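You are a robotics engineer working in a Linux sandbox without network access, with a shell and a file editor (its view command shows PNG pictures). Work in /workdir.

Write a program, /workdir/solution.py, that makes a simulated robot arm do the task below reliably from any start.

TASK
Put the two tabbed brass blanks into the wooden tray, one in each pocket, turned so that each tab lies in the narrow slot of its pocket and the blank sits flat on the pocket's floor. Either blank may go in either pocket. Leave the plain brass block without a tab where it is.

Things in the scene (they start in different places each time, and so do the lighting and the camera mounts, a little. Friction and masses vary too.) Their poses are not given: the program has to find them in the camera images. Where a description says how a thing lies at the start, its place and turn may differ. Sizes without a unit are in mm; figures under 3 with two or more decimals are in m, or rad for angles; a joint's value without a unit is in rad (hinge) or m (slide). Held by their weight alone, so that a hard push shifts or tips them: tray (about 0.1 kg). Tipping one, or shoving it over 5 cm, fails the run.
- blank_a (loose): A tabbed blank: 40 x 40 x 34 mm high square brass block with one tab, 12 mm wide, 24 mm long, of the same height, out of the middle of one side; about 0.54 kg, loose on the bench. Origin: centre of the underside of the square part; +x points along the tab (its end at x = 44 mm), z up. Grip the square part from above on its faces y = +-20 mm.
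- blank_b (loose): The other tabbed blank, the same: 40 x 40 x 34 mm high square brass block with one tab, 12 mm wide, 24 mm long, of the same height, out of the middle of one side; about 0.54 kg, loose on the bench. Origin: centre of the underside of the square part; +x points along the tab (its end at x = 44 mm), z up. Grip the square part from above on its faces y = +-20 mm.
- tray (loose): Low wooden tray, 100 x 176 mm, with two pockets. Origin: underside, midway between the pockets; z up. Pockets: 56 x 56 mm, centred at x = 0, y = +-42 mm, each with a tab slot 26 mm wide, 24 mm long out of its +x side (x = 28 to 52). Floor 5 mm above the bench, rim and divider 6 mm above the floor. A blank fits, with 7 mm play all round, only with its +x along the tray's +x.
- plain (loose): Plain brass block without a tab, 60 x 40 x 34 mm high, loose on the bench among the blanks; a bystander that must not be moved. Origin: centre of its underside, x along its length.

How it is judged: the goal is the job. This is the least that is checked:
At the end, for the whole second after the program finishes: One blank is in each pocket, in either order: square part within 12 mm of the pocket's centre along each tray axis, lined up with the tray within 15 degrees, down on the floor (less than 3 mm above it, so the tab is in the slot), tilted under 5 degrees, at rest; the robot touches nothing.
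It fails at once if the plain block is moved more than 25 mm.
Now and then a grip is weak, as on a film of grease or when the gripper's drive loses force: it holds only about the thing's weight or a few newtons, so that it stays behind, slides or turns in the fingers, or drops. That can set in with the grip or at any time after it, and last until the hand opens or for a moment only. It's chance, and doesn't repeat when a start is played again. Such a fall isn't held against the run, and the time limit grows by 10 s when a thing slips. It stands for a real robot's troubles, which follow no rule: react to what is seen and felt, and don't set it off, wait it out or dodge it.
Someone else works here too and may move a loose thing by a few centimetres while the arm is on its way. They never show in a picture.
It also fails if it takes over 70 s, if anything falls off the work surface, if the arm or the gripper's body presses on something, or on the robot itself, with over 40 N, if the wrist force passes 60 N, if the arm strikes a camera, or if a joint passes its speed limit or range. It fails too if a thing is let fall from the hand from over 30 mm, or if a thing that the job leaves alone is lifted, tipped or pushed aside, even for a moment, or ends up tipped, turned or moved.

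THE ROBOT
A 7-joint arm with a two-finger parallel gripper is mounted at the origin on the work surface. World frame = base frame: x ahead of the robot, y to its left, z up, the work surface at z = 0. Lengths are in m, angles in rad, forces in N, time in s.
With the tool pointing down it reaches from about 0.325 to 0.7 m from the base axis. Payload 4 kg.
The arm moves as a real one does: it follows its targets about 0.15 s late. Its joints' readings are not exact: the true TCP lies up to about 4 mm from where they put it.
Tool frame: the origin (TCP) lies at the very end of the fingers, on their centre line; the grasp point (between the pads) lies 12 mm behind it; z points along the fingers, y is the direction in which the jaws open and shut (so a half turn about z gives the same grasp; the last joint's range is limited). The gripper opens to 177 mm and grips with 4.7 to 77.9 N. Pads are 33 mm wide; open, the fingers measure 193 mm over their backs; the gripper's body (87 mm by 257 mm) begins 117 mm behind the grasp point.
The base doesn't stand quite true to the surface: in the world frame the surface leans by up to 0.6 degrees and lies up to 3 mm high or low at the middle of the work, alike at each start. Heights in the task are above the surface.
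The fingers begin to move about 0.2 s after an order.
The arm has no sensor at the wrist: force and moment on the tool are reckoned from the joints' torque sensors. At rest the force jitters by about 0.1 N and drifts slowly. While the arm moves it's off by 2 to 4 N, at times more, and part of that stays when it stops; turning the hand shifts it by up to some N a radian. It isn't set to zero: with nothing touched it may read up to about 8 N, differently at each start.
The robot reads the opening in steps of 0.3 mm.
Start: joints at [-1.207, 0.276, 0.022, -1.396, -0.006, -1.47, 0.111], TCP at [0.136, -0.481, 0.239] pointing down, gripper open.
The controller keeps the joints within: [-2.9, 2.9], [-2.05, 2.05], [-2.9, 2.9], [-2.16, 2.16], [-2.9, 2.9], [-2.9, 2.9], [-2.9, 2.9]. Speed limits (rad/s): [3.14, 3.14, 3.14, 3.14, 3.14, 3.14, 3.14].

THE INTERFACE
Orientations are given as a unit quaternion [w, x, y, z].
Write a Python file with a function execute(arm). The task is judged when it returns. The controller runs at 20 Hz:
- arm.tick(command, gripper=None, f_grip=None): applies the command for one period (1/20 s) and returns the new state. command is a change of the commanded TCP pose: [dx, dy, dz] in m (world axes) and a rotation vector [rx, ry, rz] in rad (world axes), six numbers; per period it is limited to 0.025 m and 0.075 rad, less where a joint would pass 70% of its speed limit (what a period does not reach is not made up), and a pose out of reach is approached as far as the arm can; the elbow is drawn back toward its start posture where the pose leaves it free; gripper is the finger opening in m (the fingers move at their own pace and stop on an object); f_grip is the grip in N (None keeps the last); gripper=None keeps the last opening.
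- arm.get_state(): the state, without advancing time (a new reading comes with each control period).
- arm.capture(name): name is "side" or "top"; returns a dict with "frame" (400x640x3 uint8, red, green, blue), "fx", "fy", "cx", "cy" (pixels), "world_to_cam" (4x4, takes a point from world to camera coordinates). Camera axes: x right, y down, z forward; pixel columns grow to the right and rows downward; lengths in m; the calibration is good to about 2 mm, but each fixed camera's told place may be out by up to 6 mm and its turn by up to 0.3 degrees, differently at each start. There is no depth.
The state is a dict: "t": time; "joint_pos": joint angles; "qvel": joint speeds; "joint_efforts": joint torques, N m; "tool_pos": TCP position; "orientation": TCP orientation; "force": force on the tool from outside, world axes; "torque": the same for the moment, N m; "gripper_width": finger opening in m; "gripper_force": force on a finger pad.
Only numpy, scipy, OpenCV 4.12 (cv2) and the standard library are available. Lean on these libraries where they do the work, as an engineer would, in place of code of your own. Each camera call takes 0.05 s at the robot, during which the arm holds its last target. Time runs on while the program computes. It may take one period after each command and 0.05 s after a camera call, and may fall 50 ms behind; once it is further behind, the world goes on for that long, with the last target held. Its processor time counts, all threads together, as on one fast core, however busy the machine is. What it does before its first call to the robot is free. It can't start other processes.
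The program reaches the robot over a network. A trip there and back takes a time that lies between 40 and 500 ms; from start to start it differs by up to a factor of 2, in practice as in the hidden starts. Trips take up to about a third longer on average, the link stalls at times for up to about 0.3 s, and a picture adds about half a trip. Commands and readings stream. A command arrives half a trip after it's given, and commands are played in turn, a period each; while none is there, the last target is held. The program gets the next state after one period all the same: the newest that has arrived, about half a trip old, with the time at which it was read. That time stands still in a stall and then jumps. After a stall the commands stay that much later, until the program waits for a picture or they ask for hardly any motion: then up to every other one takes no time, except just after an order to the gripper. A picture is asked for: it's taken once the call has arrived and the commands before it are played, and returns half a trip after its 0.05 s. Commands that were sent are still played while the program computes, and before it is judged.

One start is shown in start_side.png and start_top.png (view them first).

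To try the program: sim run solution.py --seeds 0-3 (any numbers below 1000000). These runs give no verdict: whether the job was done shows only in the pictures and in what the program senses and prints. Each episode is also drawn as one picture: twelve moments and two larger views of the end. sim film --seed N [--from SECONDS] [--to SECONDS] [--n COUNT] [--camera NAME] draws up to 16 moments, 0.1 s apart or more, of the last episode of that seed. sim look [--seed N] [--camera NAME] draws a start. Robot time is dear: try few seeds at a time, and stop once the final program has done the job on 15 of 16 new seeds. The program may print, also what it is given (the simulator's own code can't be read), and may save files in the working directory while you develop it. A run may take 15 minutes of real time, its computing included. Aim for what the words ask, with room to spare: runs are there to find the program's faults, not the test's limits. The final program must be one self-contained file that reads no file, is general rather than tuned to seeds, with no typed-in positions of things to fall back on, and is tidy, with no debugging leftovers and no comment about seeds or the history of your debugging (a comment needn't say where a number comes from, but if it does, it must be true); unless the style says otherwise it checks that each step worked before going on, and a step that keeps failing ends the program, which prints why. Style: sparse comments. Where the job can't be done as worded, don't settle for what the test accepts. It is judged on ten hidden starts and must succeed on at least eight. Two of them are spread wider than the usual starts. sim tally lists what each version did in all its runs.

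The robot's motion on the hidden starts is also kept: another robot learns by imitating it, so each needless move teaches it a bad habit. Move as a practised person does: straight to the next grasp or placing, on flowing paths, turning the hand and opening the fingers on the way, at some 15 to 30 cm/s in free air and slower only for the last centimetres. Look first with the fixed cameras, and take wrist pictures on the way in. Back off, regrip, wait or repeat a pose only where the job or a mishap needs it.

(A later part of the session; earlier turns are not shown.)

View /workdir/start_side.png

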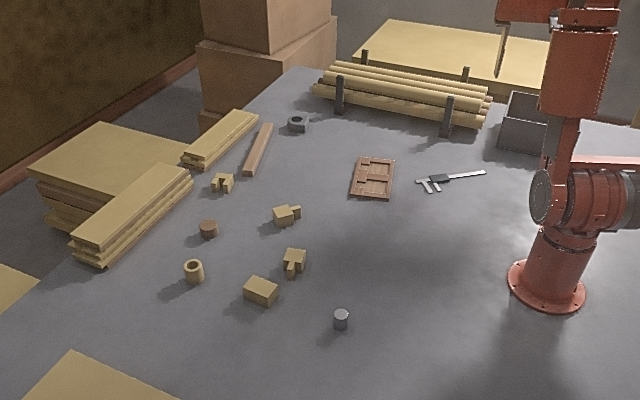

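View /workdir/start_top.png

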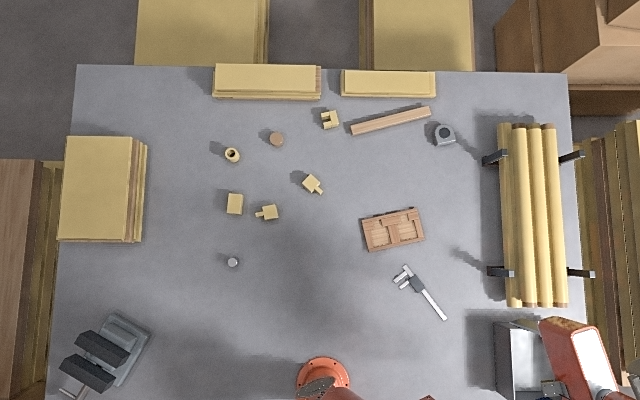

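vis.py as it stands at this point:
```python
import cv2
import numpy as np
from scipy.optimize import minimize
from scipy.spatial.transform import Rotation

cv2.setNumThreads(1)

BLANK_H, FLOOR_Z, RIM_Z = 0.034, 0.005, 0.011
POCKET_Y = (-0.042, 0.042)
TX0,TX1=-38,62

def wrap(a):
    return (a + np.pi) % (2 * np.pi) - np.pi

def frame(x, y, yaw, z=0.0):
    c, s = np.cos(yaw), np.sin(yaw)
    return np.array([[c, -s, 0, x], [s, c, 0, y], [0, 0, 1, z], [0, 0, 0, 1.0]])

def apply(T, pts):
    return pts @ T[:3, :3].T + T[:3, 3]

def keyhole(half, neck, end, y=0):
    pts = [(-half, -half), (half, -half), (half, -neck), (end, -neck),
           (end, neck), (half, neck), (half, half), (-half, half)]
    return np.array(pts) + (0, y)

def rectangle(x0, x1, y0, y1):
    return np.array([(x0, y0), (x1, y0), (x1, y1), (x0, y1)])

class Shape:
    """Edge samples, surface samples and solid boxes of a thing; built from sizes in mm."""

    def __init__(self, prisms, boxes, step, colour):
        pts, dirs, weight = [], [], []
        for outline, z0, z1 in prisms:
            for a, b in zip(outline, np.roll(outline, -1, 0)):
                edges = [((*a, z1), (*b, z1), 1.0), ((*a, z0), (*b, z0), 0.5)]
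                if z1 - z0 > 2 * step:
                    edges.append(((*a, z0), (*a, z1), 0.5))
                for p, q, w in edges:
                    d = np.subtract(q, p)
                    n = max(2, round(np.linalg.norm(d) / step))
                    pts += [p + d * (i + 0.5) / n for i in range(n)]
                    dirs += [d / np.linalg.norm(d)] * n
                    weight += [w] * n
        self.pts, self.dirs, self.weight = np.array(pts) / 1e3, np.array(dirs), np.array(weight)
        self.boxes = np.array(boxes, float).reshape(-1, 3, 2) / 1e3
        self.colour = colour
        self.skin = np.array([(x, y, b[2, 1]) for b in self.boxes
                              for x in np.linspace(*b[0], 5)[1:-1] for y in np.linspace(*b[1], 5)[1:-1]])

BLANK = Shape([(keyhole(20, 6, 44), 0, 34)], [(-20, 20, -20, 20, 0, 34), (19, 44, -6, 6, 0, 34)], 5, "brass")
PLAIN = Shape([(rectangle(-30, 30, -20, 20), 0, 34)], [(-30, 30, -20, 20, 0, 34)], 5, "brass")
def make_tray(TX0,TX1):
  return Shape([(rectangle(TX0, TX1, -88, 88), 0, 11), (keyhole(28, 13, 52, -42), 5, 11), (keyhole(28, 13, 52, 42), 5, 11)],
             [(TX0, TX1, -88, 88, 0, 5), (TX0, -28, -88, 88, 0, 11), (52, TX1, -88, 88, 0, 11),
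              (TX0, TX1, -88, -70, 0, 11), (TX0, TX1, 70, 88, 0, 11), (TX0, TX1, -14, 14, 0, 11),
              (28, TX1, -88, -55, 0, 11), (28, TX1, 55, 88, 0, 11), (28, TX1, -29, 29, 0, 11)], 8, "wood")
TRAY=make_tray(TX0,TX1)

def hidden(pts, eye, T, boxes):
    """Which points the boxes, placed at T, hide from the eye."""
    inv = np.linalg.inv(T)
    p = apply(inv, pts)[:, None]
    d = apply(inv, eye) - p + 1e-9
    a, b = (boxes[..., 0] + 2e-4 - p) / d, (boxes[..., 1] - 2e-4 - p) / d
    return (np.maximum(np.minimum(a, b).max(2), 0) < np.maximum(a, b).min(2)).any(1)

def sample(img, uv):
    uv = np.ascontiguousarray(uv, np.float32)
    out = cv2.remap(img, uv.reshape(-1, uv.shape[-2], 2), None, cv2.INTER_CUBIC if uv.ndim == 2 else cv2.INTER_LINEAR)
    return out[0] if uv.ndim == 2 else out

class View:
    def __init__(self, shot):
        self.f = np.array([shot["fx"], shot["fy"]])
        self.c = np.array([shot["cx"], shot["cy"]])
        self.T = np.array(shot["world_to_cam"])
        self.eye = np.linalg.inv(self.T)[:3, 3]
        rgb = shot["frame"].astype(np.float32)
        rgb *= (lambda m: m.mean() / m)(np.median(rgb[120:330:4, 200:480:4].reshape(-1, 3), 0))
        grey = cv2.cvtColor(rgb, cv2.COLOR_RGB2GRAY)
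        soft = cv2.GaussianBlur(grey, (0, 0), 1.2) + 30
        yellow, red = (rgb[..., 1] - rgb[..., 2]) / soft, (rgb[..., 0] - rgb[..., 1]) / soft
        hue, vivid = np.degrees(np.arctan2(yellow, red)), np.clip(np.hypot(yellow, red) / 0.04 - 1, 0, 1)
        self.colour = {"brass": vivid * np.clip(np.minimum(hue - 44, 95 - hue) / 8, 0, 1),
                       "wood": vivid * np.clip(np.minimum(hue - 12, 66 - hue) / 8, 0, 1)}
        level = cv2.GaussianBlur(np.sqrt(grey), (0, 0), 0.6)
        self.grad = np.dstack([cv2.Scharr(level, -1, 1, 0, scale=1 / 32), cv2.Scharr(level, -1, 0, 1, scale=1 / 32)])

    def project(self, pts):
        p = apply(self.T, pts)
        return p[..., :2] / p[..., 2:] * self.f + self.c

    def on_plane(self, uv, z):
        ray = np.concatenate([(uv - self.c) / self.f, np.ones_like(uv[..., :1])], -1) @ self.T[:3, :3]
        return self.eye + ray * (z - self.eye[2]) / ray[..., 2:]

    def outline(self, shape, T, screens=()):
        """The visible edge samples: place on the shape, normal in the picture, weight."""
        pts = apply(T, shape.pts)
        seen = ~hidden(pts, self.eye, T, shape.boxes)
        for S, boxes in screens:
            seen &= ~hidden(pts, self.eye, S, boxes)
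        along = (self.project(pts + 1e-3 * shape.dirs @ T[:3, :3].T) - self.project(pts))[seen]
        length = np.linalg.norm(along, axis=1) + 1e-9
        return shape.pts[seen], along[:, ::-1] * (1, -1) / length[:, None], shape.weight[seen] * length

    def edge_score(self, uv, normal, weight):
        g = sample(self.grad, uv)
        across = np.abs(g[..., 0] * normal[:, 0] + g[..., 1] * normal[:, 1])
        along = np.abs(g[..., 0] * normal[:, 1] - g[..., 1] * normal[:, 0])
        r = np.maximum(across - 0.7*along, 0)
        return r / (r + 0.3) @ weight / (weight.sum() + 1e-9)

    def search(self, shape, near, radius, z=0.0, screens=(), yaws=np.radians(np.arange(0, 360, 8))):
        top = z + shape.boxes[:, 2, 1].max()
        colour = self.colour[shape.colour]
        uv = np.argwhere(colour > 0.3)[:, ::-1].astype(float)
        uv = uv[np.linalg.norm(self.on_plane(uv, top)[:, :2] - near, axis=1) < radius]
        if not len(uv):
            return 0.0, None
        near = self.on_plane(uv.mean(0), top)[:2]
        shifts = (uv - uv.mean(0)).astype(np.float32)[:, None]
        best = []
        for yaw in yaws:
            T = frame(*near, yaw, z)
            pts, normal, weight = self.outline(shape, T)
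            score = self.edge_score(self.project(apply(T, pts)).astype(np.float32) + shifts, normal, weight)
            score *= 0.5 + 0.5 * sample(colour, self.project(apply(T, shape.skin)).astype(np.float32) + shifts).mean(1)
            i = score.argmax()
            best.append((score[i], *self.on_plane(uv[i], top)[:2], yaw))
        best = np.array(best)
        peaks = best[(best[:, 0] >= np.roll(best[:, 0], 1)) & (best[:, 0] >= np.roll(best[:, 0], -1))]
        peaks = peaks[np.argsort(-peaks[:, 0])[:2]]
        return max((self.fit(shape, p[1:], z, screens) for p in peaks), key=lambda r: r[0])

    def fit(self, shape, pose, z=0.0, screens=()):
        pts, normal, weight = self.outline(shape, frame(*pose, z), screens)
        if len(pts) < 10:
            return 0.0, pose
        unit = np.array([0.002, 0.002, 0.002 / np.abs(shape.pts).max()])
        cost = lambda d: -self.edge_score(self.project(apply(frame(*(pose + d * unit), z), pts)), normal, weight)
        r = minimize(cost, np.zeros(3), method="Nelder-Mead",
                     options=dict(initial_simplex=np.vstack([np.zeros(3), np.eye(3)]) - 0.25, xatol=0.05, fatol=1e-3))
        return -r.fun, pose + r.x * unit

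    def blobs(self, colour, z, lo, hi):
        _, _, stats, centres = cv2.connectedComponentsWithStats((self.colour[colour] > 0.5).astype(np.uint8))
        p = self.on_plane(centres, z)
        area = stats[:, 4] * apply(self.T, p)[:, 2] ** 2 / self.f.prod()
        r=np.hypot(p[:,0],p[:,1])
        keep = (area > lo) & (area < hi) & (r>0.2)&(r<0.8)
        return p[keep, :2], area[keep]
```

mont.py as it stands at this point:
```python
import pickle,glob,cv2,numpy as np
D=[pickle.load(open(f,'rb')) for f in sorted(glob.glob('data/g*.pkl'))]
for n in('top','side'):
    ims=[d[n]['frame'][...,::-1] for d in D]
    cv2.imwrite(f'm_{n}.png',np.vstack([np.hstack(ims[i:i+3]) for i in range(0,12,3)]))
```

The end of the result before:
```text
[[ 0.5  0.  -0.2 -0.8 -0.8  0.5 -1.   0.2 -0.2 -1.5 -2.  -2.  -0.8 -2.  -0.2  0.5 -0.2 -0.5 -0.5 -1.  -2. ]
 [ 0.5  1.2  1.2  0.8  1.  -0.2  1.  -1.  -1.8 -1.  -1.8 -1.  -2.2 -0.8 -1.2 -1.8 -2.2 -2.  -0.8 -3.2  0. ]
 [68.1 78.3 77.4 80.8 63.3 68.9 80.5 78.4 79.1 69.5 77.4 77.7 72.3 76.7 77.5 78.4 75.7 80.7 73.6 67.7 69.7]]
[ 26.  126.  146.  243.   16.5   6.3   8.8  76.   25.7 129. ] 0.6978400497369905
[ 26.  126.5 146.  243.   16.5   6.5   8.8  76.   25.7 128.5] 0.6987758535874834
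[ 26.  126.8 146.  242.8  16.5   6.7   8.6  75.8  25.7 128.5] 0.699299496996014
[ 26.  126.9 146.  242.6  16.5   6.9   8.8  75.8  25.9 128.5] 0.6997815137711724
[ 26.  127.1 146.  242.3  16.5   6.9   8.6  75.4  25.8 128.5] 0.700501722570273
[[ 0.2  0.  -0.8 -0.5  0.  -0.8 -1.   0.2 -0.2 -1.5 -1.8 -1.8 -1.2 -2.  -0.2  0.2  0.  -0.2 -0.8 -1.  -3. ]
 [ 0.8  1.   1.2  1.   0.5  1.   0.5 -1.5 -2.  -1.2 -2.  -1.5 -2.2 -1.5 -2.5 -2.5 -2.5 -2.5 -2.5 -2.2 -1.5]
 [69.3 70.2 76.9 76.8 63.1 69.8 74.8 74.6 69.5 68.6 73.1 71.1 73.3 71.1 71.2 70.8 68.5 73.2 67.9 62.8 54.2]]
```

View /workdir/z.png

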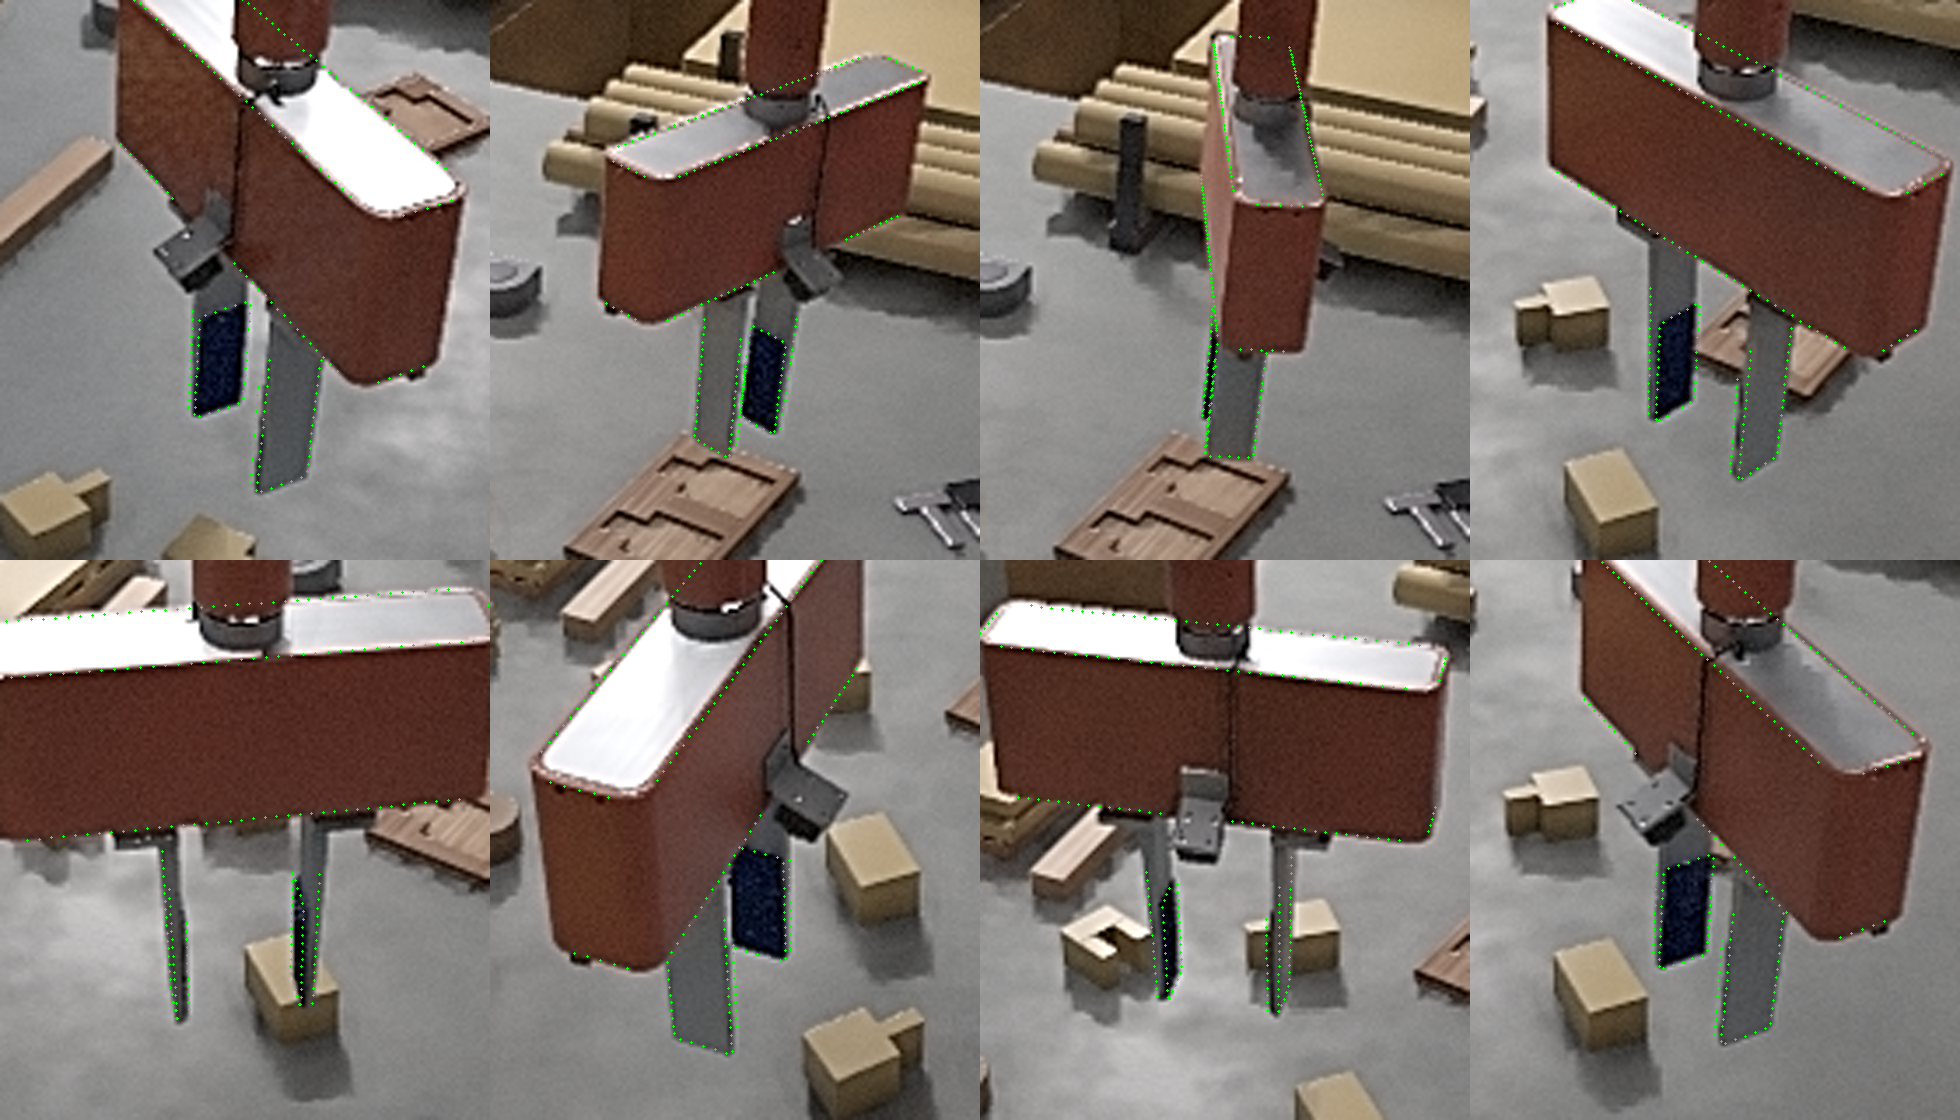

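```bash
cd /workdir; cat > probe3.py <<'E'
import numpy as np
from scipy.spatial.transform import Rotation
np.set_printoptions(precision=3,suppress=True,linewidth=150)
def execute(arm):
    cmd=np.array([.1357,-.4812,.239]); yaw=[-1.296]
    def move(p,y,g=.054):
        d=np.array(p)-cmd; r=y-yaw[0]; n=int(max(np.linalg.norm(d)/.3*20*1.5,abs(r)*26,10))
        for k in np.diff((1-np.cos(np.linspace(0,np.pi,n+1)))/2): arm.tick([*d*k,0,0,r*k],g)
        cmd[:]=p; yaw[0]=y
        for _ in range(12): s=arm.tick([0]*6)
        e=Rotation.from_quat(s['orientation'],scalar_first=True).as_euler('xyz')
        print(cmd,round(y,2),(s['tool_pos']-cmd)*1e3,e,s['joint_pos'])
    for p,y in [((.5,0,.09),-2.7),((.5,0,.09),-2.9),((.5,0,.09),-3.05),((.5,0,.09),-3.2),((.5,0,.09),-2.0),((.68,0,.09),-2.7),((.68,0,.09),-3.15),((.70,0,.09),-1),((.73,0,.09),-1),((.77,0,.09),-1),((.36,0,.09),-1),((.31,0,.09),-1),((.36,0,.09),2.7),((.36,0,.09),3.15)]:
        move(p,y)
E
sim run probe3.py --seeds 0
```

```text
seed 0: ran (28.98 s)
  peaks (forces smoothed over 0.04 s; joint_speed as a share of its limit): {'wrist_N': 2.74, 'joint_speed': 0.63}
  printed:
    [0.5  0.   0.09] -2.7 [-0.766 -0.344 -0.471] [ 3.141 -0.002 -2.701] [ 0.008  0.353  0.128 -1.702 -0.05  -1.092  2.852]
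    [0.5  0.   0.09] -2.9 [ 0.203 -0.167 -0.45 ] [-3.142  0.001 -2.9  ] [ 0.309  0.44  -0.283 -1.618  0.134 -1.102  2.891]
    [0.5  0.   0.09] -3.05 [-0.013 -0.113 -0.429] [ 3.141  0.    -3.05 ] [ 0.495  0.544 -0.582 -1.558  0.319 -1.136  2.894]
    [0.5  0.   0.09] -3.2 [-0.014  0.041 -0.412] [3.141 0.    3.083] [ 0.613  0.666 -0.833 -1.512  0.514 -1.193  2.895]
    [0.5  0.   0.09] -2.0 [ 0.005 -0.069 -0.476] [ 3.141 -0.    -1.999] [ 0.34   0.454 -0.329 -1.608  0.159 -1.107  1.97 ]
    [0.68 0.   0.09] -2.7 [-1.07  -0.196 -0.282] [ 3.141 -0.002 -2.702] [ 0.166  0.812 -0.201 -0.968  0.149 -1.376  2.699]
    [0.68 0.   0.09] -3.15 [-0.748 -0.798 -1.123] [ 3.14  -0.002 -3.125] [ 0.335  1.007 -0.788 -0.849  0.647 -1.478  2.896]
    [0.7  0.   0.09] -1 [-0.738 -0.795 -1.232] [ 3.14  -0.002 -0.974] [ 0.077  0.818 -0.003 -0.922 -0.    -1.402  1.049]
    [0.73 0.   0.09] -1 [-0.212 -0.696 -0.686] [-3.141 -0.003 -0.975] [ 0.043  0.891  0.082 -0.772 -0.066 -1.479  1.075]
    [0.77 0.   0.09] -1 [-0.618 -0.745 -1.23 ] [ 3.141 -0.002 -0.975] [ 0.027  1.033  0.18  -0.48  -0.157 -1.634  1.085]
    [0.36 0.   0.09] -1 [-0.697 -0.796 -1.211] [ 3.14  -0.002 -0.975] [ 0.224  0.103 -0.082 -2.041  0.007 -0.999  1.114]
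    [0.31 0.   0.09] -1 [-1.027 -1.727 -1.157] [ 3.14  -0.002 -0.978] [ 0.336  0.001 -0.164 -2.147 -0.002 -0.993  1.151]
    [0.36 0.   0.09] 2.7 [-0.677 -1.331 -1.261] [ 3.141 -0.002  2.724] [ 0.197  0.1   -0.059 -2.043  0.009 -1.    -2.591]
    [0.36 0.   0.09] 3.15 [ 1.035  5.373 -2.321] [ 3.124 -0.006  3.065] [-0.275  0.035  0.445 -2.114  0.004 -0.998 -2.898]
seed 0 drawn, picture: /workdir/pics/film_16_0.png
1 run
```

```bash
cd /workdir; cat > solution.py <<'E'
"""Seat two tabbed brass blanks in the pockets of a wooden tray.

The top camera finds the things. Above each grasp and each pocket the side camera is lined up
on the hand it sees, so the target is measured against the fingers and calibration errors drop out.
Poses are 4x4 matrices in the bench frame; the hand's frame is the tool frame turned z up.
"""
from itertools import product

import cv2
import numpy as np
from scipy.optimize import minimize
from scipy.spatial.transform import Rotation

cv2.setNumThreads(1)

DT = 0.05
SPEED, TURN_SPEED, SLOW = 0.28, 1.25, 0.13
GRIP_FORCE, BLANK_WIDTH, OPENING = 22.0, 0.040, 0.056
GRIP_X, GRIP_Z = 0.003, 0.014
FLOOR_Z, RIM_Z, BLANK_H, TRAVEL_Z = 0.005, 0.011, 0.034, 0.072
POCKET_Y = (-0.042, 0.042)
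START_TCP = (0.136, -0.481, 0.239)
ASIDE = (0.24, -0.38, 0.20)
MIN_REACH, WRIST_EASY, WRIST_MAX = 0.34, 2.65, 3.2
MAX_TRIES = 7
X, Y, Z = np.eye(3)
FULL_TURN = np.radians(np.arange(0, 360, 8))


class Mishap(Exception):
    """A step did not work; the scene has to be looked at again."""


class Dropped(Mishap):
    pass


class GiveUp(Exception):
    pass


def wrap(angle):
    return (angle + np.pi) % (2 * np.pi) - np.pi


def pose(pos=(0, 0, 0), rotvec=(0, 0, 0)):
    T = np.eye(4)
    T[:3, :3] = cv2.Rodrigues(np.array(rotvec, float))[0]
    T[:3, 3] = pos
    return T


def apply(T, pts):
    return pts @ T[:3, :3].T + T[:3, 3]


def between(A, B):
    return np.linalg.inv(A) @ B


def yaw_of(T):
    return np.arctan2(T[1, 0], T[0, 0])


def tilt_of(T):
    return np.arccos(np.clip(T[2, 2], -1, 1))


def gap(A, B):
    return np.linalg.norm(A[:2, 3] - B[:2, 3])


def level(T, z):
    return pose((*T[:2, 3], z), yaw_of(T) * Z)


# The bench as the arm's readings place it, measured by touching it with the fingertips.
BENCH = pose((0, 0, 0.0018), (-0.00355, 0.00653, 0))


class Shape:
    """Samples along a thing's edges, and the boxes that make up its solid; built from mm."""

    def __init__(self, edges, boxes, step, colour=None):
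        rows = []
        for p, q, weight in edges:
            d = np.subtract(q, p)
            length = np.linalg.norm(d)
            n = max(2, round(length / step))
            rows += [(*(p + d * (i + 0.5) / n), *(d / length), weight) for i in range(n)]
        rows = np.array(rows)
        self.pts, self.dirs, self.weight = rows[:, :3] / 1e3, rows[:, 3:6], rows[:, 6]
        self.boxes = np.reshape(boxes, (-1, 3, 2)) / 1e3
        self.colour = colour
        self.skin = np.array([(x, y, b[2, 1]) for b in self.boxes
                              for x, y in product(np.linspace(*b[0], 5)[1:-1], np.linspace(*b[1], 5)[1:-1])])


def rectangle(x0, x1, half):
    return [(x0, -half), (x1, -half), (x1, half), (x0, half)]


def keyhole(half, neck, end, y=0):
    side = [(-half, half), (half, half), (half, neck), (end, neck)]
    return [(u, y - v) for u, v in side] + [(u, y + v) for u, v in side[::-1]]


def prism(outline, z0, z1):
    edges = []
    for a, b in zip(outline, outline[1:] + outline[:1]):
        edges += [((*a, z1), (*b, z1), 1.0), ((*a, z0), (*b, z0), 0.5)]
        if z1 - z0 > 20:
            edges.append(((*a, z0), (*a, z1), 0.5))
    return edges


def hand_shape(opening):
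    edges = []
    boxes = [(-26, 26, -128, 128, 146, 242), (-65, -26, -15, 15, 120, 170), (-26, 26, -26, 26, 242, 400)]
    for s in (-1, 1):
        pad, back = s * opening * 500, s * (opening * 500 + 7)
        for z, end in ((146, 127), (242, 128.5)):
            edges += [((s * 26, -115, z), (s * 26, 115, z), 0.4), ((-16, s * end, z), (16, s * end, z), 1)]
        edges += [((-16.5, y, z), (16.5, y, z), w) for y, z, w in ((pad, 0, 2), (back, 0, 2), (pad, 75.5, 1))]
        for x in (-16.5, 16.5):
            edges += [((x, pad, 0), (x, pad, 75.5), 1), ((x, back, 0), (x, back + s * 1.7, 100), 1)]
        boxes.append((-16.5, 16.5, *sorted((pad, back)), 0, 146))
    return Shape(edges, boxes, 6)


BLANK = Shape(prism(keyhole(20, 6, 44), 0, 34), [(-20, 20, -20, 20, 0, 34), (19, 44, -6, 6, 0, 34)], 5, "brass")
PLAIN = Shape(prism(rectangle(-30, 30, 20), 0, 34), [(-30, 30, -20, 20, 0, 34)], 5, "brass")
TRAY = Shape(prism(rectangle(-38, 62, 88), 0, 11)
             + prism(keyhole(28, 13, 52, -42), 5, 11) + prism(keyhole(28, 13, 52, 42), 5, 11),
             [(-38, 62, -88, 88, 0, 5), (-38, -28, -88, 88, 0, 11), (52, 62, -88, 88, 0, 11),
              (-38, 62, -88, -70, 0, 11), (-38, 62, 70, 88, 0, 11), (-38, 62, -14, 14, 0, 11),
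              (28, 62, -88, -55, 0, 11), (28, 62, 55, 88, 0, 11), (28, 62, -29, 29, 0, 11)], 8, "wood")


def distance_to(shape, T, pts):
    """Least distance from the points to the shape placed at T."""
    p = apply(np.linalg.inv(T), pts)[:, None]
    outside = np.maximum(np.maximum(shape.boxes[..., 0] - p, p - shape.boxes[..., 1]), 0)
    return np.linalg.norm(outside, axis=2).min()


def hidden(pts, eye, shape, T):
    """Which points the shape, placed at T, hides from the eye."""
    inv = np.linalg.inv(T)
    p = apply(inv, pts)[:, None]
    d = apply(inv, eye) - p + 1e-9
    a, b = (shape.boxes[..., 0] + 2e-4 - p) / d, (shape.boxes[..., 1] - 2e-4 - p) / d
    return (np.maximum(np.minimum(a, b).max(2), 0) < np.maximum(a, b).min(2)).any(1)


def sample(img, uv):
    return cv2.remap(img, uv[None].astype(np.float32), None, cv2.INTER_CUBIC)[0]


def edge_response(grad, normal):
    across = np.abs(grad[..., 0] * normal[..., 0] + grad[..., 1] * normal[..., 1])
    along = np.abs(grad[..., 0] * normal[..., 1] - grad[..., 1] * normal[..., 0])
    r = np.maximum(across - 0.7 * along, 0)
    return r / (r + 0.3)


def polish(score, move, n):
    """Maximise score(move(d)) over n parameters, each scaled to about a pixel."""
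    found = minimize(lambda d: -score(move(d)), np.zeros(n), method="Nelder-Mead", options=dict(
        initial_simplex=np.vstack([np.zeros(n), np.eye(n)]) - 1 / (n + 1), xatol=0.08, fatol=2e-3))
    return move(found.x)


class View:
    """One picture, and the fitting of shapes to its edges. Screens are (shape, pose) pairs in the way."""

    def __init__(self, shot):
        self.f = np.array([shot["fx"], shot["fy"]])
        self.c = np.array([shot["cx"], shot["cy"]])
        self.T = np.array(shot["world_to_cam"]) @ BENCH
        self.eye = np.linalg.inv(self.T)[:3, 3]
        self.rgb = shot["frame"].astype(np.float32)
        bench = np.median(self.rgb[120:330:4, 200:480:4].reshape(-1, 3), 0)
        r, g, b = (c * k for c, k in zip(cv2.split(self.rgb), bench.mean() / bench))
        grey = 0.3 * r + 0.59 * g + 0.11 * b
        chroma, hue = cv2.cartToPolar(r - g, g - b, angleInDegrees=True)
        vivid = np.clip(chroma / (grey + 30) / 0.04 - 1, 0, 1)
        self.colour = {"brass": vivid * np.clip(np.minimum(hue - 44, 95 - hue) / 8, 0, 1),
                       "wood": vivid * np.clip(np.minimum(hue - 12, 66 - hue) / 8, 0, 1)}
        shade = cv2.GaussianBlur(np.sqrt(grey), (0, 0), 0.6)
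        self.grad = cv2.merge([cv2.Scharr(shade, -1, *d, scale=1 / 32) for d in ((1, 0), (0, 1))])

    def shift(self, offset):
        """Correct a camera that sees things displaced by offset."""
        self.T = self.T @ pose(offset)
        self.eye = self.eye - offset

    def project(self, pts):
        p = apply(self.T, pts)
        return p[..., :2] / p[..., 2:] * self.f + self.c

    def cores(self, colour, z, least, most):
        """Centres of patches of a colour within reach whose inner radius lies between least and most."""
        inner = cv2.distanceTransform((self.colour[colour] > 0.5).astype(np.uint8), cv2.DIST_L2, 5)
        inner = cv2.GaussianBlur(inner, (0, 0), 1.5)
        v, u = np.nonzero((inner == cv2.dilate(inner, np.ones((9, 9)))) & (inner > 2))
        rays = np.c_[(np.c_[u, v] - self.c) / self.f, np.ones(len(u))] @ self.T[:3, :3]
        depth = (z - self.eye[2]) / rays[:, 2]
        pts = self.eye + rays * depth[:, None]
        radius, reach = inner[v, u] * depth / self.f[0], np.hypot(pts[:, 0], pts[:, 1])
        kept = []
        for p in pts[(radius > least) & (radius < most) & (reach > 0.25) & (reach < 0.79) & (pts[:, 0] > 0)]:
            if all(np.linalg.norm(p - q) > 0.012 for q in kept):
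                kept.append(p)
        return [pose((x, y, 0)) for x, y, _ in kept]

    def clear(self, pts, screens):
        seen = np.ones(len(pts), bool)
        for shape, T in screens:
            seen &= ~hidden(pts, self.eye, shape, T)
        return seen

    def outline(self, shape, T, screens=()):
        """The visible edge samples: place on the shape, normal in the picture, weight."""
        pts = apply(T, shape.pts)
        seen = self.clear(pts, [(shape, T), *screens])
        along = (self.project(pts + 1e-3 * shape.dirs @ T[:3, :3].T) - self.project(pts))[seen]
        length = np.linalg.norm(along, axis=1) + 1e-9
        return shape.pts[seen], along[:, ::-1] * (1, -1) / length[:, None], shape.weight[seen] * length

    def exposed(self, shape, T, screens):
        return self.outline(shape, T, screens)[2].sum() / self.outline(shape, T)[2].sum()

    def scorer(self, shape, T, screens=()):
        """A function that rates, from 0 to 1, how well the edges fit at poses near T."""
        pts, normal, weight = self.outline(shape, T, screens)
        if len(pts) < 12:
            return lambda _: 0.0
        weight = weight / weight.sum()
        return lambda P: edge_response(sample(self.grad, self.project(apply(P, pts))), normal) @ weight

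    def quality(self, shape, T, screens=()):
        score = self.scorer(shape, T, screens)(T)
        skin = apply(T, shape.skin)
        skin = skin[self.clear(skin, screens)]
        if shape.colour == "brass" and len(skin):
            score *= min(1, 0.6 + 0.5 * sample(self.colour["brass"], self.project(skin)).mean())
        return score

    def sweep(self, shape, turned, offsets, screens):
        """For each turned pose the best of the offsets, to a pixel: (score, pose) pairs."""
        centre = turned[0][:3, 3]
        steps = np.rint(self.project(centre + offsets) - self.project(centre)).astype(int)
        _, first = np.unique(steps @ (1, 1000), return_index=True)
        steps, offsets = steps[first], offsets[first]
        outlines = [self.outline(shape, T, screens) for T in turned]
        pixels = [np.rint(self.project(apply(T, o[0]))).astype(int) for T, o in zip(turned, outlines)]
        every = np.vstack([*pixels, np.rint(self.project(centre)).astype(int)])
        lo, hi = every.min(0) + steps.min(0), every.max(0) + steps.max(0) + 1
        w, h = hi - lo
        crop = cv2.warpAffine(self.grad, np.c_[np.eye(2), -lo], (int(w), int(h)), flags=cv2.INTER_NEAREST)
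        angles = np.arange(8) * np.pi / 8
        maps = edge_response(crop, np.c_[np.cos(angles), np.sin(angles)].astype(np.float32)[:, None, None])
        found = []
        for T, uv, (_, normal, weight) in zip(turned, pixels, outlines):
            bins = np.rint(np.arctan2(normal[:, 1], normal[:, 0]) * 8 / np.pi).astype(int) % 8
            index = bins * w * h + (uv - lo) @ (1, w)
            score = maps.take(index + (steps @ (1, w))[:, None]) @ (weight / (weight.sum() + 1e-9)).astype(np.float32)
            found.append((score.max(), pose(offsets[score.argmax()]) @ T))
        return found

    def locate(self, shape, T0, radius, turns=(0,), screens=(), plane=(X, Y), axis=Z, allow=None, tries=3):
        """Best (quality, pose) within radius of T0 in a plane, turned about one of its own axes."""
        plane = np.array(plane)
        span = np.arange(-radius, radius + 1e-6, 0.002)
        grid = np.stack(np.meshgrid(span, span), -1).reshape(-1, 2)
        offsets = grid[np.linalg.norm(grid, axis=1) <= radius] @ plane
        if allow:
            offsets = offsets[allow(T0[:3, 3] + offsets)]
        if not len(offsets):
            return 0.0, T0
        turned = [T0 @ pose(rotvec=a * axis) for a in turns]
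        found = self.sweep(shape, turned, offsets, screens if radius < 0.03 else ())
        scores = np.array([s for s, _ in found])
        peaks = [i for i in np.argsort(-scores) if scores[i] >= max(scores[i - 1], scores[(i + 1) % len(scores)])]
        twist = axis * 0.002 / np.abs(shape.pts).max() * (len(turns) > 1)
        fits = []
        for i in peaks[:tries]:
            P = found[i][1]
            P = polish(self.scorer(shape, P, screens),
                       lambda d: pose(0.002 * d[:2] @ plane) @ P @ pose(rotvec=d[2] * twist), 3)
            fits.append((self.quality(shape, P, screens), P))
        return max(fits, key=lambda fit: fit[0])


def ramp(start, steady, soft, total):
    """Progress from 0 to 1 per period: starts at period start, with soft periods of speeding up and braking."""
    rate = np.convolve(np.ones(max(1, int(np.ceil(steady)))), np.hanning(soft + 2)[1:-1])
    return np.interp(np.arange(total) - start, np.arange(-1, len(rate)), np.r_[0, rate.cumsum() / rate.sum()])


class Hand:
    """The arm's motion. Its target is kept as x, y, z, yaw (unwrapped), pitch, roll."""

    FLIP = np.diag([1.0, -1, -1, 1])

    def __init__(self, arm):
        self.arm = arm
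        self.state = arm.get_state()
        self.opening = None
        self.target = self.coords(self.pose)
        self.target[:3] = apply(np.linalg.inv(BENCH), np.array(START_TCP))
        self.target[4:] = self.coords(between(BENCH, pose(rotvec=self.target[3] * Z)))[4:]

    @property
    def pose(self):
        turn = Rotation.from_quat(self.state["orientation"], scalar_first=True)
        return between(BENCH, pose(self.state["tool_pos"], turn.as_rotvec())) @ self.FLIP

    @property
    def width(self):
        return self.state["gripper_width"]

    @staticmethod
    def coords(T, near_yaw=0.0):
        yaw, pitch, roll = Rotation.from_matrix(T[:3, :3]).as_euler("ZYX")
        return np.array([*T[:3, 3], near_yaw + wrap(yaw - near_yaw), pitch, roll])

    def step(self, target):
        turn = Rotation.from_euler("ZYX", target[3:]) * Rotation.from_euler("ZYX", self.target[3:]).inv()
        change = np.array([target[:3] - self.target[:3], turn.as_rotvec()]) @ BENCH[:3, :3].T
        self.state = self.arm.tick(change.ravel(), self.opening, GRIP_FORCE)
        self.target = target.copy()

    def wait(self, done, periods):
        for _ in range(periods):
            if done():
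                return True
            self.step(self.target)
        return done()

    def settle(self):
        """Wait for rest, then take the arm's actual pose as its target."""
        since = self.state["t"]
        self.wait(lambda: self.state["t"] > since + 0.45 and np.abs(self.state["qvel"]).max() < 0.02, 30)
        self.target = self.coords(self.pose, self.target[3])

    def capture(self, name):
        shot = self.arm.capture(name)
        self.state = self.arm.get_state()
        return View(shot)

    def follow(self, path, watch=None):
        """Play a path; brake along it and return False as soon as watch() holds."""
        for i, target in enumerate(path):
            self.step(target)
            if watch and watch():
                ticks = np.arange(len(path))
                for at in i + np.cumsum([0.75, 0.5, 0.25]):
                    self.step(np.array([np.interp(at, ticks, column) for column in path.T]))
                return False
        return True

    def travel(self, goal, clear_z=0.0, watch=None):
        """Rise to the goal's height and, once above clear_z, sweep across to it while turning."""
        start, change = self.target, goal - self.target
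        rise = max(change[2], 0)
        across = change - np.r_[rise * Z, 0, 0, 0]
        bow = self.bow(start[:2], goal[:2])
        length = np.linalg.norm(across[:3]) + np.linalg.norm(bow)
        steady = max(length / SPEED, np.linalg.norm(change[3:]) / TURN_SPEED) / DT
        up = ramp(0, rise / (0.7 * SPEED) / DT, 6, 300)
        over = ramp(np.argmax(start[2] + rise * up >= min(clear_z, start[2] + 0.9 * rise)),
                    steady, int(np.clip(steady, 5, 10)), 300)
        path = start + np.outer(over, across)
        path[:, 2] += rise * up
        path[:, :2] += np.outer(4 * over * (1 - over), bow)
        return self.follow(path[:np.argmax(np.minimum(up, over) > 1 - 1e-9) + 1], watch)

    @staticmethod
    def bow(a, b):
        """The least outward bulge that keeps the way from a to b clear of the base."""
        s = np.linspace(0, 1, 21)[:, None]
        out = (a + b) / np.linalg.norm(a + b)
        least = min(MIN_REACH, np.linalg.norm(a), np.linalg.norm(b)) - 1e-4
        for size in np.arange(0, 0.3, 0.01):
            if np.linalg.norm(a + s * (b - a) + 4 * s * (1 - s) * size * out, axis=1).min() >= least:
                break
        return size * out

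    def descend(self, goal, aligned_z, watch=None):
        """Go down to the goal, lined up with it by aligned_z and slowing for the last centimetre."""
        start, change = self.target, goal - self.target
        steady = max(np.linalg.norm(change[:2]) / SLOW, np.linalg.norm(change[3:]) / TURN_SPEED) / DT
        over = ramp(0, steady, 4, 200)
        fast = ramp(0, max(-change[2] - 0.008, 0) / SLOW / DT, 5, 200)
        n = np.argmax(fast > 1 - 1e-9)
        share = np.clip(0.008 / max(-change[2], 1e-6), 0, 1)
        down = (1 - share) * fast + share * ramp(max(n - 4, 0), 6, 4, 200)
        delay = max(0, np.argmax(over > 0.97) - np.argmax(start[2] + change[2] * down <= max(aligned_z, goal[2] + 1e-4)))
        down = np.r_[np.zeros(delay), down][:200]
        path = start + np.outer(over, change)
        path[:, 2] = start[2] + change[2] * down
        return self.follow(path[:np.argmax(np.minimum(down, over) > 1 - 1e-9) + 1], watch)

    def pressed(self, limit):
        """A watch for an upward push on the tool, against what it feels now."""
        calm = self.state["force"][2]
        return lambda: self.state["force"][2] - calm > limit

    def holding(self):
        return abs(self.width - BLANK_WIDTH) < 0.004

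    def grip(self):
        self.opening = 0.0
        widths = []

        def closed():
            widths.append((self.state["t"], self.width))
            steady = [w for t, w in widths if t > self.state["t"] - 0.08]
            return self.width < 0.03 or (self.state["gripper_force"] > 3 and np.ptp(steady) < 5e-4
                                         and self.state["t"] > widths[0][0] + 0.3)
        self.wait(closed, 30)
        return self.holding()

    def release(self, opening=OPENING):
        self.opening = opening
        if not self.wait(lambda: self.width > min(opening - 0.002, BLANK_WIDTH + 0.005), 40):
            raise GiveUp("the fingers do not open")


class Job:
    def __init__(self, arm):
        self.hand = Hand(arm)
        self.tray = self.plain = None
        self.loose = []
        self.filled = set()
        self.side_shift = None

    def pocket(self, k):
        return self.tray @ pose((0, POCKET_Y[k], FLOOR_Z))

    def seated(self, blank, k):
        off = between(self.pocket(k), blank)
        return (np.abs(off[:2, 3]).max() < 0.009 and abs(yaw_of(off)) < np.radians(13)
                and off[2, 3] < 0.003 and tilt_of(off) < np.radians(5))

    def brass(self, but=None):
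        things = [(BLANK, T) for T in self.loose if T is not but] + [(BLANK, self.pocket(k)) for k in self.filled]
        return things + ([] if self.plain is None else [(PLAIN, self.plain)])

    def in_the_way(self):
        return [(hand_shape(self.hand.width), self.hand.pose)]

    def near_tray(self, blank, margin):
        return distance_to(TRAY, self.tray, apply(level(blank, 0), BLANK.pts)) < margin

    def survey(self, top):
        """Find the tray, both blanks and the plain block anywhere in the top picture."""
        blanks, plains = [], []
        for core in top.cores("brass", BLANK_H, 0.012, 0.036):
            blank = top.locate(BLANK, core, 0.014, FULL_TURN, tries=1)
            plain = top.locate(PLAIN, core, 0.014, FULL_TURN[:23], tries=1) if blank[0] > 0.38 else (0, None)
            (blanks if blank[0] > plain[0] else plains).append(max(blank, plain, key=lambda fit: fit[0]))
        self.loose = []
        for quality, T in sorted(blanks, key=lambda fit: -fit[0]):
            if quality > 0.5 and len(self.loose) < 2 and all(gap(T, other) > 0.025 for other in self.loose):
                self.loose.append(T)
        quality, plain = max(plains, key=lambda fit: fit[0], default=(0, None))
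        self.plain = plain if quality > 0.62 else self.plain
        self.filled = set()
        if self.tray is None:
            fits = [top.locate(TRAY, core, 0.045, FULL_TURN, tries=2) for core in top.cores("wood", RIM_Z, 0.03, 0.07)]
            quality, tray = max(fits, key=lambda fit: fit[0], default=(0, None))
        else:
            quality, tray = top.locate(TRAY, self.tray, 0.07, np.radians(np.arange(-40, 41, 4)), self.brass())
        if quality < 0.35:
            raise Mishap("the tray is not to be seen")
        self.tray = tray
        if len(self.loose) < 2:
            raise Mishap("two blanks lying flat are not to be seen")

    def resurvey(self):
        """Clear the top camera's view and find everything again, with heights and tilts from both cameras."""
        hand = self.hand
        azimuth = np.arctan2(ASIDE[1], ASIDE[0])
        hand.travel(np.array([*ASIDE, np.clip(hand.target[3], azimuth - 2, azimuth + 2), 0, 0]), TRAVEL_Z)
        top, side = hand.capture("top"), hand.capture("side")
        self.survey(top)
        if self.side_shift is not None:
            side.shift(self.side_shift)
        quality, tray = side.locate(TRAY, self.tray, 0.026, np.radians([-3, 0, 3]), self.brass() + self.in_the_way())
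        if quality < 0.35:
            raise Mishap("the cameras disagree about the tray")
        error = self.tray[:3, 3] - tray[:3, 3]
        top.shift(error)
        self.tray = tray
        self.plain = None if self.plain is None else pose(-error) @ self.plain
        self.loose = [pose(-error) @ T for T in self.loose]
        found = [self.lie_of(T, top, side) for T in self.loose]
        self.filled = {k for k in (0, 1) for T in found if self.seated(T, k)}
        self.loose = [T for T in found if not any(self.seated(T, k) for k in (0, 1))]

    def lie_of(self, blank, top, side):
        """The full pose of a blank that may rest on the tray or on another block."""
        others = self.brass(but=blank)
        if not self.near_tray(blank, 0.004) and all(gap(blank, T) > 0.05 for _, T in others):
            return blank
        screens = others + [(TRAY, self.tray)] + self.in_the_way()
        ray = blank[:3, 3] + BLANK_H * Z - top.eye

        def both(P):
            above, aside = top.scorer(BLANK, P), side.scorer(BLANK, P, screens)
            return lambda Q: above(Q) + aside(Q)

        def fit(P, turns):
            P = polish(both(P), lambda d: pose(0.002 * np.r_[d[:2], d[3:4] if len(turns) > 1 else 0]) @ P
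                       @ pose(rotvec=0.05 * np.r_[d[2], d[4:]] @ turns), 3 if len(turns) == 1 else 6)
            return both(P)(P), P

        def raised(z):
            return pose(ray * z / ray[2]) @ blank
        flat = max((fit(raised(z), [Z]) for z in (0, FLOOR_Z, RIM_Z, BLANK_H)), key=lambda f: f[0])
        middle = pose(BLANK_H * Z)
        starts = [raised(z) @ middle @ pose(rotvec=(a, b, 0)) @ np.linalg.inv(middle)
                  for z in (0.006, 0.009, 0.018) for a, b in product(np.radians([-24, -12, 0, 12, 24]), repeat=2)]
        starts.sort(key=lambda P: -both(P)(P))
        tilted = max((fit(P, [Z, X, Y]) for P in starts[:4]), key=lambda f: f[0])
        return tilted[1] if tilted[0] > flat[0] + 0.04 and tilt_of(tilted[1]) > np.radians(4) else flat[1]

    def look(self, held=None):
        """A side picture, with the camera lined up on the hand."""
        hand = self.hand
        view = hand.capture("side")
        if np.abs(hand.coords(hand.pose, hand.target[3]) - hand.target)[:4] @ (1, 1, 1, 0.1) > 0.02:
            hand.settle()
            view = hand.capture("side")
        here = hand.pose
        screens = [] if held is None else [(BLANK, here @ held)]
        quality, seen = view.locate(hand_shape(hand.width), here, 0.02, screens=screens, plane=view.T[:2, :3])
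        if quality > 0.4:
            self.side_shift = seen[:3, 3] - here[:3, 3]
        elif self.side_shift is None:
            raise Mishap("the hand is not to be seen")
        view.shift(self.side_shift)
        return view

    def track_tray(self, view, screens):
        quality, tray = view.locate(TRAY, self.tray, 0.024, np.radians([-3, 0, 3]), screens, tries=1)
        if quality < 0.52:
            quality, tray = max((quality, tray), view.locate(
                TRAY, self.tray, 0.07, np.radians(np.arange(-32, 33, 4)), screens), key=lambda fit: fit[0])
        if quality < 0.4:
            raise Mishap("the tray is not where it was")
        self.tray = tray

    def track_blank(self, view, blank, radius):
        others = self.brass(but=blank)
        screens = others + self.in_the_way() + [(TRAY, self.tray)] * self.near_tray(blank, 0.01)

        def free(pts):
            return np.all([np.linalg.norm(pts[:, :2] - T[:2, 3], axis=1) > 0.028 for _, T in others]
                          + [np.ones(len(pts), bool)], axis=0)
        fits = [view.locate(BLANK, blank, 0.02, np.radians([-8, -4, 0, 4, 8]), screens, allow=free, tries=1),
                view.locate(BLANK, blank, radius, FULL_TURN, screens, allow=free)]
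        quality, found = max(fits, key=lambda fit: fit[0])
        if quality < 0.48:
            raise Mishap("the blank is not where it was")
        self.loose = [found if T is blank else T for T in self.loose]
        return found

    def check_filled(self, view):
        """Raise unless every placed blank that can be seen sits in its pocket; True if all could be seen."""
        screens = self.in_the_way()
        showing = [k for k in self.filled if view.exposed(BLANK, self.pocket(k), screens) > 0.6]
        if not showing or view.exposed(TRAY, self.tray, screens) < 0.6:
            return False
        self.track_tray(view, screens + self.brass())
        for k in showing:
            around = screens + [(TRAY, self.tray)] + [(BLANK, self.pocket(j)) for j in self.filled - {k}]
            quality, blank = view.locate(BLANK, self.pocket(k), 0.016, np.radians(np.arange(-20, 21, 5)), around)
            if quality < 0.42 or not self.seated(blank, k):
                raise Mishap("a blank does not sit in its pocket")
        return len(showing) == len(self.filled)

    def finger_room(self, blank):
        """(room, grip pose on the blank, opening): the nearest to the usual grip that clears the neighbours."""
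        others = self.brass(but=blank)
        options = []
        for x, opening in product((GRIP_X, -0.004, 0.011), (OPENING, 0.051, 0.047)):
            backs = np.array([(x + u, s * (opening / 2 + v), z) for u in np.linspace(-0.0165, 0.0165, 7)
                              for s in (-1, 1) for v in (0, 0.008) for z in (GRIP_Z, 0.03)])
            room = min([distance_to(shape, T, apply(blank, backs)) for shape, T in others] + [0.004])
            options.append((room, pose((x, 0, GRIP_Z)), opening))
        return max(options, key=lambda option: option[0])

    def choose(self):
        """The next blank, one lying on the tray or else the nearest, and the far pocket while it is free."""
        def rank(T):
            return (self.finger_room(T)[0] < 0.002, not self.near_tray(T, 0.002), gap(T, self.hand.pose))
        blank = min(self.loose, key=rank)
        rest = [T for T in self.loose if T is not blank]
        free = [k for k in (0, 1) if k not in self.filled
                and all(distance_to(BLANK, T, apply(self.pocket(k), BLANK.pts)) > 0.008 for T in rest)]
        if not free:
            raise GiveUp("no pocket is free")
        return blank, min(free, key=lambda k: self.pocket(k)[1, 3])

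    def plan_turns(self, blank, k):
        """Hand yaws at the grasp and at the pocket that need the least turning within the wrist's range."""
        pocket = self.pocket(k)
        azimuth = np.array([np.arctan2(T[1, 3], T[0, 3]) for T in (blank, pocket)])
        best = None
        for i, j in product(range(-3, 4), repeat=2):
            yaws = np.array([yaw_of(blank) + i * np.pi, yaw_of(pocket) + j * np.pi])
            wrist = np.abs(azimuth - yaws)
            if (i - j) % 2 == 0 and wrist.max() <= WRIST_MAX:
                cost = (0.7 * abs(yaws[0] - self.hand.target[3]) + abs(yaws[1] - yaws[0])
                        + 20 * np.maximum(wrist - WRIST_EASY, 0).sum())
                if best is None or cost < best[0]:
                    best = cost, yaws, pose(rotvec=i % 2 * np.pi * Z)
        return best[1:]

    def pick(self, blank, k):
        """Grip the blank; returns its pose in the hand and the hand's yaw for pocket k."""
        hand = self.hand
        for _ in range(3):
            yaws, flip = self.plan_turns(blank, k)
            _, grip, hand.opening = self.finger_room(blank)
            above = hand.coords(blank @ grip @ flip, yaws[0])
            above[2] = TRAVEL_Z + blank[2, 3]
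            hand.travel(above, BLANK_H + 0.018)
            view = self.look()
            if self.filled:
                self.check_filled(view)
            expected, blank = blank, self.track_blank(view, blank, 0.06)
            turn = wrap(yaw_of(blank) - yaw_of(expected))
            if abs(turn) < 0.8 and abs(yaws[0] + turn - np.arctan2(above[1], above[0])) < WRIST_MAX:
                break
        else:
            raise Mishap("the blank does not stay put")
        if gap(blank, expected) < 0.016:
            self.carry_over(blank[:3, 3] - expected[:3, 3], blank)
        room, grip, hand.opening = self.finger_room(blank)
        if room <= 0:
            raise Mishap("there is no room for the fingers beside the blank")
        goal = hand.coords(blank @ grip @ flip, yaws[0] + turn)
        if not hand.descend(goal, blank[2, 3] + BLANK_H + 0.012, hand.pressed(12)):
            raise Mishap("the fingers met something on the way down")
        if not hand.grip():
            raise Mishap(f"the fingers closed to {hand.width * 1e3:.0f} mm")
        hand.target = hand.coords(hand.pose, hand.target[3])
        self.loose = [T for T in self.loose if T is not blank]
        return np.linalg.inv(grip @ flip), yaws[1]

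    def carry_over(self, error, but):
        """Apply the top camera's error, as found at one blank, to the blocks around it."""
        self.loose = [T if T is but else pose(error) @ T for T in self.loose]
        self.plain = None if self.plain is None else pose(error) @ self.plain

    def place(self, held, k, yaw):
        hand = self.hand
        lost = lambda: hand.width < BLANK_WIDTH - 0.006
        above = hand.coords(self.pocket(k) @ np.linalg.inv(held), yaw)
        above[2] = max(TRAVEL_Z, hand.target[2] + 0.04)
        if not hand.travel(above, GRIP_Z + BLANK_H + 0.006, lost):
            raise Dropped(hand.pose @ held)
        view = self.look(held)
        if lost():
            raise Dropped(hand.pose @ held)
        held = self.pose_in_hand(view, held)
        self.track_tray(view, self.in_the_way() + self.brass() + [(BLANK, hand.pose @ held)])
        goal = hand.coords(self.pocket(k) @ np.linalg.inv(held), yaw)
        pressed = hand.pressed(12)
        if not hand.descend(goal, goal[2] + BLANK_H + 0.008, lambda: lost() or pressed()):
            if lost():
                raise Dropped(hand.pose @ held)
            hand.step(np.r_[hand.target[:2], hand.coords(hand.pose)[2], hand.target[3:]])
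        hand.release()
        self.filled.add(k)

    def pose_in_hand(self, view, held):
        """Where the blank is between the pads, which fix all but its slide and swing."""
        here = self.hand.pose
        screens = self.in_the_way()
        plane = here[:3, 0], here[:3, 2]
        plain_fit = view.locate(BLANK, here @ held, 0.008, screens=screens, plane=plane[:1] + (0 * Z,))
        slipped = view.locate(BLANK, here @ held, 0.022, np.radians(np.arange(-36, 37, 6)), screens, plane, Y)
        quality, blank = slipped if slipped[0] > plain_fit[0] + 0.06 else plain_fit
        return between(here, blank) if quality > 0.4 else held

    def back_off(self):
        """Let go where the hand is and rise clear."""
        hand = self.hand
        hand.release(max(hand.opening or 0, OPENING if hand.width < 0.03 else hand.width + 0.008))
        goal = hand.target.copy()
        goal[2] = max(goal[2], TRAVEL_Z)
        hand.travel(goal)

    def find_dropped(self, blank):
        """Look for a fallen blank from where the hand is; this is enough if it lies free on the bench."""
        blank = level(blank, 0)
        self.loose.append(blank)
        self.hand.settle()
        blank = self.track_blank(self.look(), blank, 0.11)
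        if self.near_tray(blank, 0.012):
            raise Mishap("the blank fell at the tray")

    def finish(self):
        hand = self.hand
        goal = hand.target.copy()
        goal[:2] *= 1 - min(0.06, max(np.linalg.norm(goal[:2]) - MIN_REACH, 0)) / np.linalg.norm(goal[:2])
        goal[2] = 0.14
        hand.travel(goal, TRAVEL_Z - 0.015)
        if not self.check_filled(self.look()):
            raise Mishap("the hand hides the tray")

    def transfer(self):
        blank, k = self.choose()
        held, yaw = self.pick(blank, k)
        try:
            self.place(held, k, yaw)
        except Dropped as fall:
            print("The blank slipped out of the fingers.")
            self.back_off()
            self.find_dropped(fall.args[0])
            return
        if not self.loose:
            self.finish()

    def run(self):
        observe = lambda: self.survey(self.hand.capture("top"))
        for _ in range(MAX_TRIES):
            try:
                observe()
                for _ in range(MAX_TRIES):
                    if not self.loose:
                        return
                    self.transfer()
                raise GiveUp("the blanks keep slipping")
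            except Mishap as mishap:
                why = str(mishap)
                print(f"Looking again: {why}.")
                self.back_off()
                observe = self.resurvey
        raise GiveUp(why)


def execute(arm):
    try:
        Job(arm).run()
        print("Both blanks sit in their pockets.")
    except GiveUp as why:
        print(f"Stopped: {why}.")
E
cat > t6.py <<'E'
import pickle,glob,time
from solution import *
np.set_printoptions(precision=1,suppress=True,linewidth=150)
def ps(T): return np.r_[T[:3,3]*1e3,np.degrees(yaw_of(T))]
class A:
    def get_state(s): return D[0]['s']
D=[pickle.load(open(f,'rb')) for f in sorted(glob.glob('data/g*.pkl'))]
for d in D:
    j=Job(A());t=time.time();v=View(d['top']);t1=time.time();j.survey(v);t2=time.time()
    print('%.3f %.3f'%(t1-t,t2-t1),[(ps(T),round(v.quality(s,T),2)) for s,T in j.brass()+[(TRAY,j.tray)]])
E
python3 t6.py | sed 's/array//g;s/np.float64//g'
```

```text
0.074 1.199 [(([534.9, 128.4,   0. , 119.5]), (0.76)), (([392.4, 373.3,   0. , -66.3]), (0.72)), (([632. , 119.1,   0. ,  14.9]), (0.75)), (([442.1, -73.6,   0. ,  25.3]), (0.54))]
0.061 1.642 [(([ 529.3,  210.7,    0. , -118.4]), (0.73)), (([428.3, 198.8,   0. , 172.5]), (0.72)), (([681.3, 364.1,   0. ,  92.5]), (0.69)), (([ 496.2, -308.2,    0. ,  -24. ]), (0.55))]
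0.018 0.686 [(([503.3, 169.7,   0. , -13.8]), (0.74)), (([ 647.9,   56.4,    0. , -178.1]), (0.7)), (([404.8,  96.5,   0. ,  -0.7]), (0.76)), (([ 407.7, -304.8,    0. ,    5.4]), (0.51))]
0.010 0.513 [(([659.3,  83.4,   0. ,  27.5]), (0.76)), (([625.6, 238.1,   0. , 177.2]), (0.71)), (([479.7,  71.3,   0. ,  45.4]), (0.83)), (([ 526.3, -158.2,    0. ,  -24.1]), (0.59))]
0.015 1.481 [(([437.1, 123. ,   0. , 130. ]), (0.75)), (([ 614.3,  289.2,    0. , -118.9]), (0.67)), (([645.5, 104.9,   0. , 155.2]), (0.74)), (([ 506.9, -231.6,    0. ,  -24.3]), (0.61))]
0.008 0.752 [(([415.6, 186.5,   0. ,  74.9]), (0.8)), (([485.8, 216. ,   0. , 105.8]), (0.77)), (([506.4, 299.7,   0. , 145.3]), (0.72)), (([ 631. , -203. ,    0. ,   -9.3]), (0.45))]
0.014 0.874 [(([ 445.1,  268.6,    0. , -123.5]), (0.72)), (([618.2, -48.2,   0. ,  43.8]), (0.7)), (([505.4, 121. ,   0. , 139.7]), (0.75)), (([ 465.3, -139.3,    0. ,   -6.9]), (0.55))]
0.010 0.648 [(([ 594.4,  225.9,    0. , -168.7]), (0.69)), (([660.3, 148.3,   0. , -64.8]), (0.66)), (([416.9, 143. ,   0. ,  33. ]), (0.79)), (([ 428. , -192.8,    0. ,  -15.5]), (0.6))]
0.008 0.625 [(([485.7,  49.3,   0. ,  69.5]), (0.79)), (([680. , 130.8,   0. ,  92.2]), (0.72)), (([526.4, 288.3,   0. , 118.8]), (0.73)), (([ 502.6, -165.6,    0. ,   16.5]), (0.5))]
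0.006 0.881 [(([548.4,  82.9,   0. ,   2.5]), (0.75)), (([519. , 296.6,   0. , -37.9]), (0.68)), (([464.3, 103.9,   0. ,   9.4]), (0.79)), (([ 530.6, -248. ,    0. ,   15.9]), (0.49))]
0.007 0.505 [(([ 514. ,   68. ,    0. , -100.4]), (0.74)), (([606.3, 269.6,   0. , 159.6]), (0.67)), (([431.2,  62.6,   0. ,   2.5]), (0.77)), (([ 680.4, -151.7,    0. ,  -25.8]), (0.47))]
0.007 0.792 [(([452.1,  60.8,   0. ,  70. ]), (0.78)), (([630.1, 230.8,   0. , -24.1]), (0.63)), (([651.5,  69.5,   0. , 128.6]), (0.71)), (([ 376.8, -281.7,    0. ,  -24.6]), (0.57))]
```

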